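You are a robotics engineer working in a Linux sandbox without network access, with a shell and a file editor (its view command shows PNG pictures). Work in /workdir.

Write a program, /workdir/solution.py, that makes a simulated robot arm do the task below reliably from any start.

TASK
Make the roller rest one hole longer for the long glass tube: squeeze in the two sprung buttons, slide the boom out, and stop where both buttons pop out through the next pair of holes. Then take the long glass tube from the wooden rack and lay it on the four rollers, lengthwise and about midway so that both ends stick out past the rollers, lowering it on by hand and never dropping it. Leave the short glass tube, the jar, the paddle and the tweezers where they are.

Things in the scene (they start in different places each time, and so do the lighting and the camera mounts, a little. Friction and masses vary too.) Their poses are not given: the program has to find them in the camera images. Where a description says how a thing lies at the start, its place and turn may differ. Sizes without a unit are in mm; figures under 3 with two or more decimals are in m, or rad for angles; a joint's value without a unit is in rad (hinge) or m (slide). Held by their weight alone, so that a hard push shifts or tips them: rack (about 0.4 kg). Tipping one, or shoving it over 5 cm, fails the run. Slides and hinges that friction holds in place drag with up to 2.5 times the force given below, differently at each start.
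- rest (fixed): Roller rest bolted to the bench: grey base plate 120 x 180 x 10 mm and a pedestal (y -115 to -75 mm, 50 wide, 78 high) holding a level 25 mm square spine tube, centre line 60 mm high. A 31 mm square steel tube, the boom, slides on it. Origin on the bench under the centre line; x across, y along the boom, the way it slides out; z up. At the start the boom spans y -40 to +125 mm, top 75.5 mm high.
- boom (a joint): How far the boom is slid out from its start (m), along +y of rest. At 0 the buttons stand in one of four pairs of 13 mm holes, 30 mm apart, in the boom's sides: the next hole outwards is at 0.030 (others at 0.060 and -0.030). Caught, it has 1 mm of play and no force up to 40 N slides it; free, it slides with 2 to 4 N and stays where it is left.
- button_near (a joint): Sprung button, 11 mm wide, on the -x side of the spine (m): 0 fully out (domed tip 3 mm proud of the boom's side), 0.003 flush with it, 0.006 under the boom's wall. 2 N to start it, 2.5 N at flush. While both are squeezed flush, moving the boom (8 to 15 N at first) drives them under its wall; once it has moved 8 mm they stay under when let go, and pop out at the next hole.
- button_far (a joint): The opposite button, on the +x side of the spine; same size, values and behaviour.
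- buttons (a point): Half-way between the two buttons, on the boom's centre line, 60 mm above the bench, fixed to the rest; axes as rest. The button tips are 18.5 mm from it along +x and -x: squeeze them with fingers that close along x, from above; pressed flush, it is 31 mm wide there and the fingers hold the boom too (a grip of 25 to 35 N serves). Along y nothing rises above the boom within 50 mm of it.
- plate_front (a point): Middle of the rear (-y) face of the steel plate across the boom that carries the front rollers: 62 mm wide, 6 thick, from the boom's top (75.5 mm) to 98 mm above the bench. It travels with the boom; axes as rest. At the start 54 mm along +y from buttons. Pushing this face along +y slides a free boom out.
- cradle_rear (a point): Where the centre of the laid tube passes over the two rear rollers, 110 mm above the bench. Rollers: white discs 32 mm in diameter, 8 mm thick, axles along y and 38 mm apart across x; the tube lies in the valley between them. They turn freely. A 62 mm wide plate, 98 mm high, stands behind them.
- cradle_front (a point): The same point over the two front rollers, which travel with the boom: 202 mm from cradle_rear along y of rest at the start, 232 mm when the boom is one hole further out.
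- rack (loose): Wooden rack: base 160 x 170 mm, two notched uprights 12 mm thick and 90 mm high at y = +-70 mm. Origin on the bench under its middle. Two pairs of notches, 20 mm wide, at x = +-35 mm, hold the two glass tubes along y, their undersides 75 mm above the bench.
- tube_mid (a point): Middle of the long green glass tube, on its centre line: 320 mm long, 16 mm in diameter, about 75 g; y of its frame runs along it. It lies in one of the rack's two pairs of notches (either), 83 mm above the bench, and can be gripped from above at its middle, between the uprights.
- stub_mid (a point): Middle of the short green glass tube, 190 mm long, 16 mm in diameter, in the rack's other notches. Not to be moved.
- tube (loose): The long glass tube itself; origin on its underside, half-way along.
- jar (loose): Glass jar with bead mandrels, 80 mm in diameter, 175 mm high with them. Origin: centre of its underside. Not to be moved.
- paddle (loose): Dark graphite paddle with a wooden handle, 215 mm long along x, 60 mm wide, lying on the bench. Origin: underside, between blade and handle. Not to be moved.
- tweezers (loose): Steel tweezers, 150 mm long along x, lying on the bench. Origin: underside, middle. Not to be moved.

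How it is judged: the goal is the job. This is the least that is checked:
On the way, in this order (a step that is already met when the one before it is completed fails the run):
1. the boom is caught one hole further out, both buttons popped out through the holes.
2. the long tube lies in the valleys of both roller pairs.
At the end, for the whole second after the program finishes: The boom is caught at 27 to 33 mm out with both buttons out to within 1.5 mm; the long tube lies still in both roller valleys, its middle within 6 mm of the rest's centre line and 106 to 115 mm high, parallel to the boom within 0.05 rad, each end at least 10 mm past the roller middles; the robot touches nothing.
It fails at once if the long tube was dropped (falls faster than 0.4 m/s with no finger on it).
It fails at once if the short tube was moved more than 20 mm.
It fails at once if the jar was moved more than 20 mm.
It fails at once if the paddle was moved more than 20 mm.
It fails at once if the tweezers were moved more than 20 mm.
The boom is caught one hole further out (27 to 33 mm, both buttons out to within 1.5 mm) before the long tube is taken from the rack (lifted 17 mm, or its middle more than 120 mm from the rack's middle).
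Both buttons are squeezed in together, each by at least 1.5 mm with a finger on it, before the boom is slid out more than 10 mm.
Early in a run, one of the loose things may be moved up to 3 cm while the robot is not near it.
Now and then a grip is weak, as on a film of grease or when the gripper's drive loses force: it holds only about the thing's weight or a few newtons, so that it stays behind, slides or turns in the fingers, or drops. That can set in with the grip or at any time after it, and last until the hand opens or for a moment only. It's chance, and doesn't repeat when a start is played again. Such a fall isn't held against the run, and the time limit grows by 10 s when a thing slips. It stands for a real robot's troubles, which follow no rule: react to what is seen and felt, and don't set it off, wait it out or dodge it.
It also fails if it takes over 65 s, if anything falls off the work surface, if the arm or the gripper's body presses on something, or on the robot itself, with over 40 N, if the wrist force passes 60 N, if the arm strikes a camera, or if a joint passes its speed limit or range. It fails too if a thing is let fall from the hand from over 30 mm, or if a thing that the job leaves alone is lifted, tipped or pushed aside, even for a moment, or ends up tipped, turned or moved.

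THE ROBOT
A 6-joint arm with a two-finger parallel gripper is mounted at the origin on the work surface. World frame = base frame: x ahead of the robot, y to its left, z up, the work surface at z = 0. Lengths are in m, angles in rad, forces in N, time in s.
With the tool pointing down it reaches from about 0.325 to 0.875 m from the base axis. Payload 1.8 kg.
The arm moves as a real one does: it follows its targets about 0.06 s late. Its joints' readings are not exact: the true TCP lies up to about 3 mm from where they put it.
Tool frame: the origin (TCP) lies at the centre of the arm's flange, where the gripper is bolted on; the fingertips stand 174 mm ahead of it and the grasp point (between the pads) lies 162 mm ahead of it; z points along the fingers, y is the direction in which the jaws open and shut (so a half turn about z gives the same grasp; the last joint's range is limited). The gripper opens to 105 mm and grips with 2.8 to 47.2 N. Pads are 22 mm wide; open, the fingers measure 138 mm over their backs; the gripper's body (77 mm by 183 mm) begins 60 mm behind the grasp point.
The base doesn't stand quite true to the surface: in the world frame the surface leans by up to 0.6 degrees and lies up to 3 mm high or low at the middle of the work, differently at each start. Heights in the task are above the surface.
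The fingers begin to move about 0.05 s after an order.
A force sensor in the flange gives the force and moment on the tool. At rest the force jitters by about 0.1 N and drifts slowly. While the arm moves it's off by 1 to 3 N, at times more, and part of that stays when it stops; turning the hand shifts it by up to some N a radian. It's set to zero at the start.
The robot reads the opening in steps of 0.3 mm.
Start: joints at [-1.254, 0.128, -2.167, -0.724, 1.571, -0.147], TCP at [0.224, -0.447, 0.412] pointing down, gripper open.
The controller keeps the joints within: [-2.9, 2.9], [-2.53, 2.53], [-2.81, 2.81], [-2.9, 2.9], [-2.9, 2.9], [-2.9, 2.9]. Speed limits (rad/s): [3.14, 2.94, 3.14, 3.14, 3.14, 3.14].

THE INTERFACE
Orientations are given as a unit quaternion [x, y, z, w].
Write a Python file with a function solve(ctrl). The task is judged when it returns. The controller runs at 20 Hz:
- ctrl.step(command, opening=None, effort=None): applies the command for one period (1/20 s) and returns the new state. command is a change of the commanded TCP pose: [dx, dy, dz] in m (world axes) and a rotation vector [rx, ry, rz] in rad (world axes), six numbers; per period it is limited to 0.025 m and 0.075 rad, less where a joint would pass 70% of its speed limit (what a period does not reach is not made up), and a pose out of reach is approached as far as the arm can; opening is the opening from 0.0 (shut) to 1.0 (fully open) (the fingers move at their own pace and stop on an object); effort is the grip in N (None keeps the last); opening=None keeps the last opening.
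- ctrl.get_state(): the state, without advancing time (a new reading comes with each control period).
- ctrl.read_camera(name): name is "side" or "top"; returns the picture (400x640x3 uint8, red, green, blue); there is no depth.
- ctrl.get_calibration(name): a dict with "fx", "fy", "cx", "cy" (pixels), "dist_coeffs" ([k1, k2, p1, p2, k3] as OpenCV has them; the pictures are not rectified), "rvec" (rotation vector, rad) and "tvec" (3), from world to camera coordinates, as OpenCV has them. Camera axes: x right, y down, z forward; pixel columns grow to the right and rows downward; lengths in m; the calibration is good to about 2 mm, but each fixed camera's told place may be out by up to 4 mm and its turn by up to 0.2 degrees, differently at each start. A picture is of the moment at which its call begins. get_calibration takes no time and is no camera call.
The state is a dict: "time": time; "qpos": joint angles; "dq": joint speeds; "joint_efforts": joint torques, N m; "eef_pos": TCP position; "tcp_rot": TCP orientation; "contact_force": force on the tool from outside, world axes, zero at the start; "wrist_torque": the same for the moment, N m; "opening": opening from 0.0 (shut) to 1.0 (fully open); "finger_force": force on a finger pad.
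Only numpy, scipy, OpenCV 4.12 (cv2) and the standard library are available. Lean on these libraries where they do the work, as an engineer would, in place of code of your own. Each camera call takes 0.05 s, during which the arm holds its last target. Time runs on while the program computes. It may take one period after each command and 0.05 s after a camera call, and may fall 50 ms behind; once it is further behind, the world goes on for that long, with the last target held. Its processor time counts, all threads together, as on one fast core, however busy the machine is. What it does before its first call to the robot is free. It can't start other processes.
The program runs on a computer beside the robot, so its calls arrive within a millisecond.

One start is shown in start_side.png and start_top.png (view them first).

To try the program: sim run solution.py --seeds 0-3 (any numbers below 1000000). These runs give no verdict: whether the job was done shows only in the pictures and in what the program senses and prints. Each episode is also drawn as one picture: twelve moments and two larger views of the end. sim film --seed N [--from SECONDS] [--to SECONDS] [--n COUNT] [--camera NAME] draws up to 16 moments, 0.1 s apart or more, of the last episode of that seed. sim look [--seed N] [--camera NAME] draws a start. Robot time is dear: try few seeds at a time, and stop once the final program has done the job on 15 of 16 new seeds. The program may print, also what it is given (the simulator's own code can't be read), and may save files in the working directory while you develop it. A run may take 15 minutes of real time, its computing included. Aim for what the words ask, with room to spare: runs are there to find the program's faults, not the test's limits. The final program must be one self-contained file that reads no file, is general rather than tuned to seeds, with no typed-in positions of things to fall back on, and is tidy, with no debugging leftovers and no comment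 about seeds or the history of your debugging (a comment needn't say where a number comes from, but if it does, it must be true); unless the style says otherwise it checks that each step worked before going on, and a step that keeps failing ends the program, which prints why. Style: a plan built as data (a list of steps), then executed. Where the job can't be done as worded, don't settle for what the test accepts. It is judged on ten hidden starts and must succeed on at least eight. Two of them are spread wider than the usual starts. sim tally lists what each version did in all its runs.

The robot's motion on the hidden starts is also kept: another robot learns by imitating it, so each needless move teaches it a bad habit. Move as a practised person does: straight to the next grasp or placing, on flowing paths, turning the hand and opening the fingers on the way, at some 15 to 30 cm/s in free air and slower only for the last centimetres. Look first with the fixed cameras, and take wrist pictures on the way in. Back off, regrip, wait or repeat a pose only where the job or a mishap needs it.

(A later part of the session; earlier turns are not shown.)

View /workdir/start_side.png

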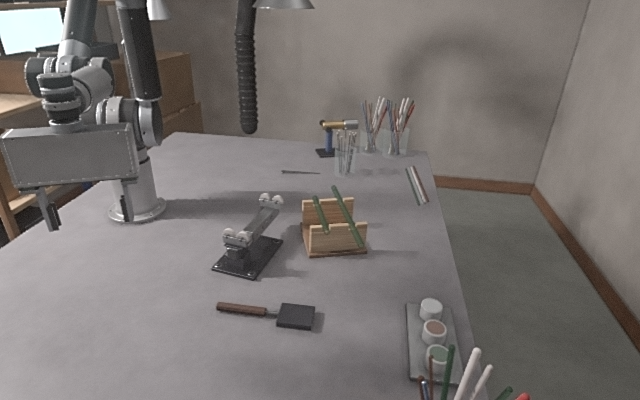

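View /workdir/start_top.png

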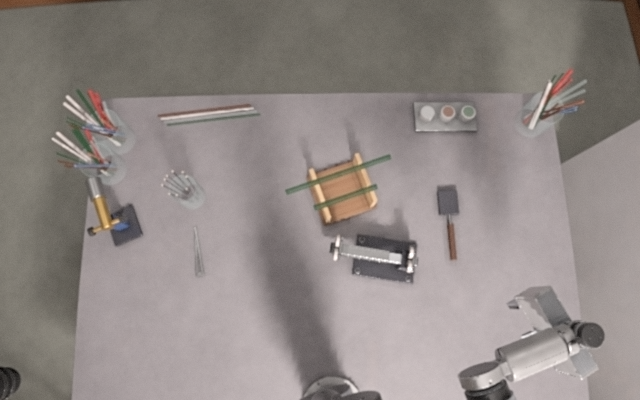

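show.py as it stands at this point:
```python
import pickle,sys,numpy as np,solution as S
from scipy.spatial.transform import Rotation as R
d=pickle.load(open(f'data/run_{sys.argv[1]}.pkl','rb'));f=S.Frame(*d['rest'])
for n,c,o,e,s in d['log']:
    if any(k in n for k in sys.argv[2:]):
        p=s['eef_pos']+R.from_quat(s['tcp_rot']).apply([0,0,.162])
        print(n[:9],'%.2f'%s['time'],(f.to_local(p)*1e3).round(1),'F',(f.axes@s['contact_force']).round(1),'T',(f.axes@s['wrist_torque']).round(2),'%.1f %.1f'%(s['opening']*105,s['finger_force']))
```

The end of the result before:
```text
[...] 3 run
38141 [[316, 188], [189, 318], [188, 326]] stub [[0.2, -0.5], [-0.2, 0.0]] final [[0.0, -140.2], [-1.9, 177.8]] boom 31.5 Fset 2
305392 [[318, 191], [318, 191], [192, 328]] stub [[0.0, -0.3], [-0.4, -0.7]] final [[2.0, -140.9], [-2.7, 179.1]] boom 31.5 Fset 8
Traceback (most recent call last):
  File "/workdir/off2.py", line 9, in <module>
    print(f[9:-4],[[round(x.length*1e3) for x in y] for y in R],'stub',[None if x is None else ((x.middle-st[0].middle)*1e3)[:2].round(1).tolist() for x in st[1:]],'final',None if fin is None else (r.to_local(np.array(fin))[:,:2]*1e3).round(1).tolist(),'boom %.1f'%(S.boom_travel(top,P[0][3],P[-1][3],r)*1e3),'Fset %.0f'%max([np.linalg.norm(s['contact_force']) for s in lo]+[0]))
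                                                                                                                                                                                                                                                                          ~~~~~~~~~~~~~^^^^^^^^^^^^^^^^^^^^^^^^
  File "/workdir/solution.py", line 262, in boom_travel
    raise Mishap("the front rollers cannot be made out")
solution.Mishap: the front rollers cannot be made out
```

```bash
cd /workdir; sim film --seed 12 --from 14 --to 31 --n 16; python3 show.py 575915 regain grip_tube carry | awk '$2>23.2 && $2<28.6'; python3 -c "
import pickle,cv2,numpy as np
o=[]
for t in (50527,286996,478877):
  d=pickle.load(open(f'data/run_{t}.pkl','rb'));P=[p for p in d['pics'] if p[1]=='top']
  a,b=[P[i][3][130:290,270:460,0] for i in (0,-1)]
  o.append(cv2.resize(np.dstack([a,a,b]),None,fx=3.3,fy=3.3,interpolation=cv2.INTER_CUBIC))
cv2.imwrite('/tmp/a.png',np.hstack(o))"
```

View /tmp/a.png

```text
picture: /workdir/pics/part_0_12.png
grip_tube 23.23 [ -2.6 -50.6  98.2] F [-0.6  0.8  0.1] T [ 0.1  -0.01  0.01] 53.9 0.0
grip_tube 23.28 [ -2.7 -50.3  98.2] F [-0.4  0.5  0.2] T [ 0.1  -0.02  0.  ] 49.8 0.0
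grip_tube 23.33 [ -2.8 -50.1  98.2] F [-0.6  0.2  0.6] T [ 0.11 -0.03  0.  ] 42.2 0.0
grip_tube 23.38 [ -2.9 -49.9  98.2] F [-0.4  0.4  0.3] T [ 0.1  -0.02  0.  ] 33.5 0.0
grip_tube 23.43 [ -2.9 -49.8  98.2] F [-0.5  0.4  0.3] T [ 0.09 -0.03  0.  ] 24.2 0.0
grip_tube 23.48 [ -2.9 -49.7  98.2] F [ 2.2  0.8 -1.2] T [ 0.16 -0.28  0.19] 15.5 18.4
grip_tube 23.53 [ -2.9 -49.7  98.2] F [0.9 0.2 0.6] T [ 0.09 -0.22  0.1 ] 15.5 18.0
carry_tub 23.58 [ -2.9 -49.7  98.2] F [0.9 0.2 0.6] T [ 0.09 -0.25  0.11] 15.5 18.0
carry_tub 23.63 [ -3.  -49.7  98.2] F [-0.5  0.2 -0.2] T [ 0.08 -0.01  0.02] 18.2 0.0
regain_tu 23.68 [ -3.  -49.6  98.4] F [-0.2  0.4  0. ] T [ 0.09 -0.03  0.02] 19.3 0.0
regain_tu 23.73 [ -3.1 -49.7  98.5] F [-0.2  0.4  0.1] T [ 0.08 -0.    0.01] 19.9 0.0
regain_tu 23.78 [ -3.2 -49.7  98.5] F [-0.3  0.5  0.1] T [ 0.09 -0.    0.02] 19.9 0.0
regain_tu 23.83 [ -3.2 -49.7  98.5] F [-0.2  0.5 -0.2] T [0.09 0.   0.02] 19.9 0.0
regain_tu 23.88 [ -3.2 -49.7  98.5] F [-0.3  0.6 -0.1] T [0.09 0.01 0.03] 19.9 0.0
regain_tu 23.93 [ -3.2 -49.7  98.5] F [-0.1  0.7  0. ] T [0.09 0.   0.03] 19.9 0.0
regain_tu 23.98 [ -3.2 -49.7  98.5] F [-0.4  0.7 -0. ] T [ 0.08 -0.01  0.03] 20.1 0.0
regain_tu 24.03 [ -3.2 -49.7  98.5] F [-0.1  0.5 -0.2] T [ 0.08 -0.    0.02] 20.1 0.0
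regain_tu 24.08 [ -3.5 -49.8  98.2] F [-0.2  0.7  0. ] T [0.09 0.   0.02] 20.1 0.0
regain_tu 24.13 [ -4.1 -49.9  97.4] F [-0.8  0.8  0. ] T [0.07 0.03 0.03] 20.1 0.0
regain_tu 24.18 [ -4.  -49.9  96.8] F [-0.3  0.6  0.3] T [ 0.07 -0.01  0.03] 20.1 0.0
regain_tu 24.23 [ -3.9 -49.9  96. ] F [-0.6  0.8  0.2] T [ 0.07 -0.03  0.02] 20.1 0.0
regain_tu 24.28 [ -3.8 -49.9  95.2] F [-0.7  0.5  0.2] T [ 0.07 -0.04  0.03] 20.1 0.0
regain_tu 24.33 [ -3.9 -49.9  94.4] F [-0.2  0.4 -0.3] T [ 0.09 -0.03  0.02] 20.1 0.0
regain_tu 24.38 [ -4.3 -50.   94.2] F [-0.4  0.4  0.4] T [ 0.09 -0.03  0.02] 24.2 0.0
regain_tu 24.43 [ -4.6 -50.1  94. ] F [-0.4  0.5  0.4] T [ 0.09 -0.02  0.  ] 31.8 0.0
regain_tu 24.48 [ -4.6 -50.1  94. ] F [-0.3  0.3  0.6] T [ 0.09 -0.02  0.01] 40.5 0.0
regain_tu 24.53 [ -4.6 -50.1  93.9] F [-0.3  0.4  0.5] T [ 0.09 -0.02  0.02] 48.7 0.0
regain_tu 24.58 [ -4.6 -50.1  93.9] F [-0.   0.5  0.5] T [ 0.09 -0.03  0.02] 52.2 0.0
regain_tu 24.63 [ -4.6 -50.1  93.9] F [-0.2  0.5  0.3] T [ 0.09 -0.03  0.01] 53.3 0.0
regain_tu 24.73 [ -4.6 -50.1  93.9] F [-0.   0.5  0.5] T [ 0.09 -0.02  0.02] 53.9 0.0
regain_tu 24.78 [ -4.5 -50.1  94.2] F [-0.4  0.9  0.5] T [ 0.08 -0.04  0.02] 53.9 0.0
regain_tu 24.83 [ -4.4 -50.1  94.7] F [-0.5  0.9  0.4] T [ 0.09 -0.03  0.02] 53.9 0.0
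grip_tube 25.13 [ -3.3 -49.7  98. ] F [-0.5  0.8  0.2] T [ 0.08 -0.03  0.  ] 53.9 0.0
grip_tube 25.18 [ -3.2 -49.7  98.2] F [-0.6  0.6 -0.2] T [ 0.09 -0.02  0.01] 49.8 0.0
grip_tube 25.23 [ -3.2 -49.7  98.2] F [-0.8  0.5 -0.1] T [ 0.09 -0.03  0.01] 42.2 0.0
grip_tube 25.28 [ -3.2 -49.8  98.3] F [-0.6  0.5 -0.2] T [ 0.08 -0.02  0.02] 33.5 0.0
grip_tube 25.33 [ -3.2 -49.8  98.3] F [-0.7  0.5 -0.1] T [ 0.09 -0.03  0.02] 24.2 0.0
grip_tube 25.38 [ -3.2 -49.8  98.3] F [ 0.3  0.9 -0.4] T [ 0.15 -0.19  0.04] 15.5 18.4
grip_tube 25.43 [ -3.3 -49.9  98.2] F [0.5 0.3 1.2] T [ 0.04 -0.21  0.08] 15.5 18.0
carry_tub 25.48 [ -3.5 -49.6  98.1] F [1.5 0.6 2. ] T [ 0.05 -0.37  0.15] 15.5 18.0
carry_tub 25.53 [ -3.9 -49.6  98.2] F [2.9 0.9 2.2] T [ 0.06 -0.64  0.27] 15.5 18.0
carry_tub 25.58 [ -4.9 -49.7  99.1] F [2.5 1.5 1.3] T [ 0.15 -0.42  0.19] 15.5 18.0
carry_tub 25.63 [ -6.7 -50.1 101.4] F [ 0.2  0.5 -0.7] T [ 0.12 -0.07  0.04] 15.8 3.5
regain_tu 25.68 [ -7.7 -50.4 106.1] F [-1.8  0.5 -0.5] T [ 0.15  0.07 -0.01] 15.5 18.0
regain_tu 25.73 [ -6.4 -49.9 111.3] F [0.1 0.9 1.7] T [ 0.11 -0.09  0.03] 15.5 18.0
regain_tu 25.78 [ -6.4 -49.8 111.6] F [-1.   0.4 -1.2] T [0.11 0.01 0.02] 15.5 18.0
regain_tu 25.83 [ -5.7 -49.6 110.7] F [-0.5  0.7 -0.1] T [ 0.1  -0.02  0.02] 15.5 18.0
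regain_tu 25.88 [ -5.1 -49.4 108.5] F [-0.7  0.9 -0. ] T [ 0.13 -0.05  0.03] 15.5 18.0
regain_tu 25.93 [ -5.2 -49.4 105.5] F [-0.7  1.1 -0.3] T [ 0.13 -0.05  0.02] 15.5 18.0
regain_tu 25.98 [ -5.5 -49.5 102.9] F [-0.5  0.6 -0.5] T [ 0.12 -0.04  0.02] 15.5 18.0
regain_tu 26.03 [ -5.5 -49.5 101.4] F [0.2 0.7 0.7] T [ 0.02 -0.19  0.1 ] 15.5 18.0
regain_tu 26.08 [ -5.1 -49.4 100.9] F [0.8 0.7 1.1] T [ 0.   -0.23  0.11] 15.5 18.0
regain_tu 26.13 [ -4.9 -49.3 100.8] F [1.  0.5 1.2] T [ 0.03 -0.21  0.09] 15.5 18.0
regain_tu 26.18 [ -4.7 -49.3 100.6] F [0.7 0.7 1.3] T [ 0.02 -0.2   0.09] 15.5 18.0
regain_tu 26.23 [ -4.5 -49.2 100.3] F [0.9 0.5 1.4] T [ 0.04 -0.23  0.1 ] 15.5 18.0
regain_tu 26.28 [ -4.3 -49.2  99.9] F [1.3 0.1 2. ] T [-0.02 -0.31  0.14] 15.5 18.0
regain_tu 26.33 [ -4.1 -49.1  99.6] F [1.9 0.2 2.9] T [-0.05 -0.45  0.2 ] 15.5 18.0
regain_tu 26.38 [ -3.9 -49.1  99.2] F [3.9 0.6 3.7] T [ 0.01 -0.75  0.28] 15.5 18.0
regain_tu 26.43 [ -4.1 -49.1  99. ] F [-0.3  0.3 -0.5] T [ 0.08 -0.02  0.01] 19.6 0.0
regain_tu 26.48 [ -4.2 -49.1  99. ] F [-0.7  0.3 -0.3] T [0.08 0.   0.01] 27.2 0.0
regain_tu 26.53 [ -4.1 -49.1  99.1] F [-0.5  0.5  0.4] T [ 0.1  -0.01  0.01] 36.2 0.0
regain_tu 26.58 [ -4.1 -49.1  99.1] F [-0.4  0.6  0.5] T [ 0.08 -0.03  0.02] 45.4 0.0
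regain_tu 26.63 [ -4.5 -49.2  98.7] F [-0.4  0.7  0.7] T [ 0.08 -0.03  0.01] 50.9 0.0
regain_tu 26.68 [ -4.7 -49.3  98.5] F [-0.6  0.5  0.4] T [ 0.08 -0.02  0.01] 53.1 0.0
regain_tu 26.78 [ -5.  -49.4  98.3] F [-0.5  0.6  0.3] T [ 0.09 -0.03  0.02] 53.9 0.0
regain_tu 26.83 [ -5.  -49.4  98.3] F [-0.4  0.5  0.4] T [ 0.09 -0.03  0.02] 53.9 0.0
regain_tu 26.88 [ -5.  -49.4  98.7] F [-0.4  0.5  0.6] T [ 0.09 -0.04  0.01] 53.9 0.0
grip_tube 27.58 [ -6.9 -47.7  95.6] F [-0.6  0.3  0.3] T [ 0.1  -0.01  0.02] 53.9 0.0
grip_tube 27.63 [ -7.1 -47.7  95.3] F [-0.7  0.5  0.2] T [ 0.11 -0.02  0.01] 49.8 0.0
grip_tube 27.68 [ -7.3 -47.7  95.1] F [-0.7  0.4  0.3] T [ 0.11 -0.02  0.01] 42.2 0.0
grip_tube 27.73 [ -7.4 -47.6  94.9] F [-0.6  0.3  0.4] T [ 0.11 -0.01  0.  ] 33.5 0.0
grip_tube 27.78 [ -7.5 -47.6  94.8] F [-0.6  0.5  0.2] T [ 0.11 -0.02  0.02] 24.2 0.0
grip_tube 27.83 [ -7.5 -47.6  94.8] F [ 2.   1.2 -1.4] T [ 0.21 -0.31  0.25] 15.5 18.4
grip_tube 27.88 [ -7.4 -47.6  94.8] F [0.4 0.5 0.5] T [ 0.1  -0.19  0.1 ] 15.5 18.0
carry_tub 27.93 [ -7.4 -47.6  94.8] F [0.6 0.7 0.6] T [ 0.08 -0.19  0.09] 15.5 18.0
carry_tub 27.98 [ -7.4 -47.6  94.8] F [0.4 0.5 0.6] T [ 0.09 -0.2   0.1 ] 15.5 18.0
carry_tub 28.03 [ -7.7 -47.7  95.1] F [1.4 1.3 0.4] T [ 0.21 -0.33  0.15] 15.5 18.0
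carry_tub 28.08 [ -9.3 -48.3  96.5] F [ 1.4  1.3 -0.4] T [ 0.18 -0.31  0.15] 15.5 18.0
carry_tub 28.13 [-11.2 -48.9 100.4] F [ 0.   0.7 -2.3] T [ 0.19 -0.01  0.02] 15.5 18.0
carry_tub 28.18 [-13.  -49.5 107. ] F [-0.6  0.2 -1.7] T [ 0.16 -0.02  0.02] 15.5 18.0
carry_tub 28.23 [-14.  -49.7 116. ] F [-0.4 -0.5 -1.9] T [0.1  0.03 0.01] 15.5 18.0
carry_tub 28.28 [-13.1 -47.9 126.8] F [-0.1 -1.1  0.4] T [0.11 0.01 0.01] 15.5 18.0
carry_tub 28.33 [-11.4 -44.3 136.9] F [ 0.2 -0.8  1.3] T [ 0.1  -0.01  0.01] 15.5 18.0
carry_tub 28.38 [-10.1 -38.4 144.1] F [-0.3 -0.8  1.3] T [ 0.08 -0.03  0.02] 15.5 18.0
carry_tub 28.43 [ -9.5 -30.1 148. ] F [-0.2 -0.3  1.4] T [ 0.06 -0.01  0.02] 15.5 18.0
carry_tub 28.48 [ -9.  -19.5 150.3] F [-0.9 -0.  -0. ] T [0.08 0.01 0.01] 15.5 18.0
carry_tub 28.53 [ -8.4  -7.2 151.7] F [-1.1 -0.3  0.6] T [ 0.08 -0.04  0.02] 15.5 18.0
carry_tub 28.58 [ -9.    5.7 151. ] F [ 0.3 -0.2 -0.6] T [0.09 0.01 0.  ] 15.5 18.0
```

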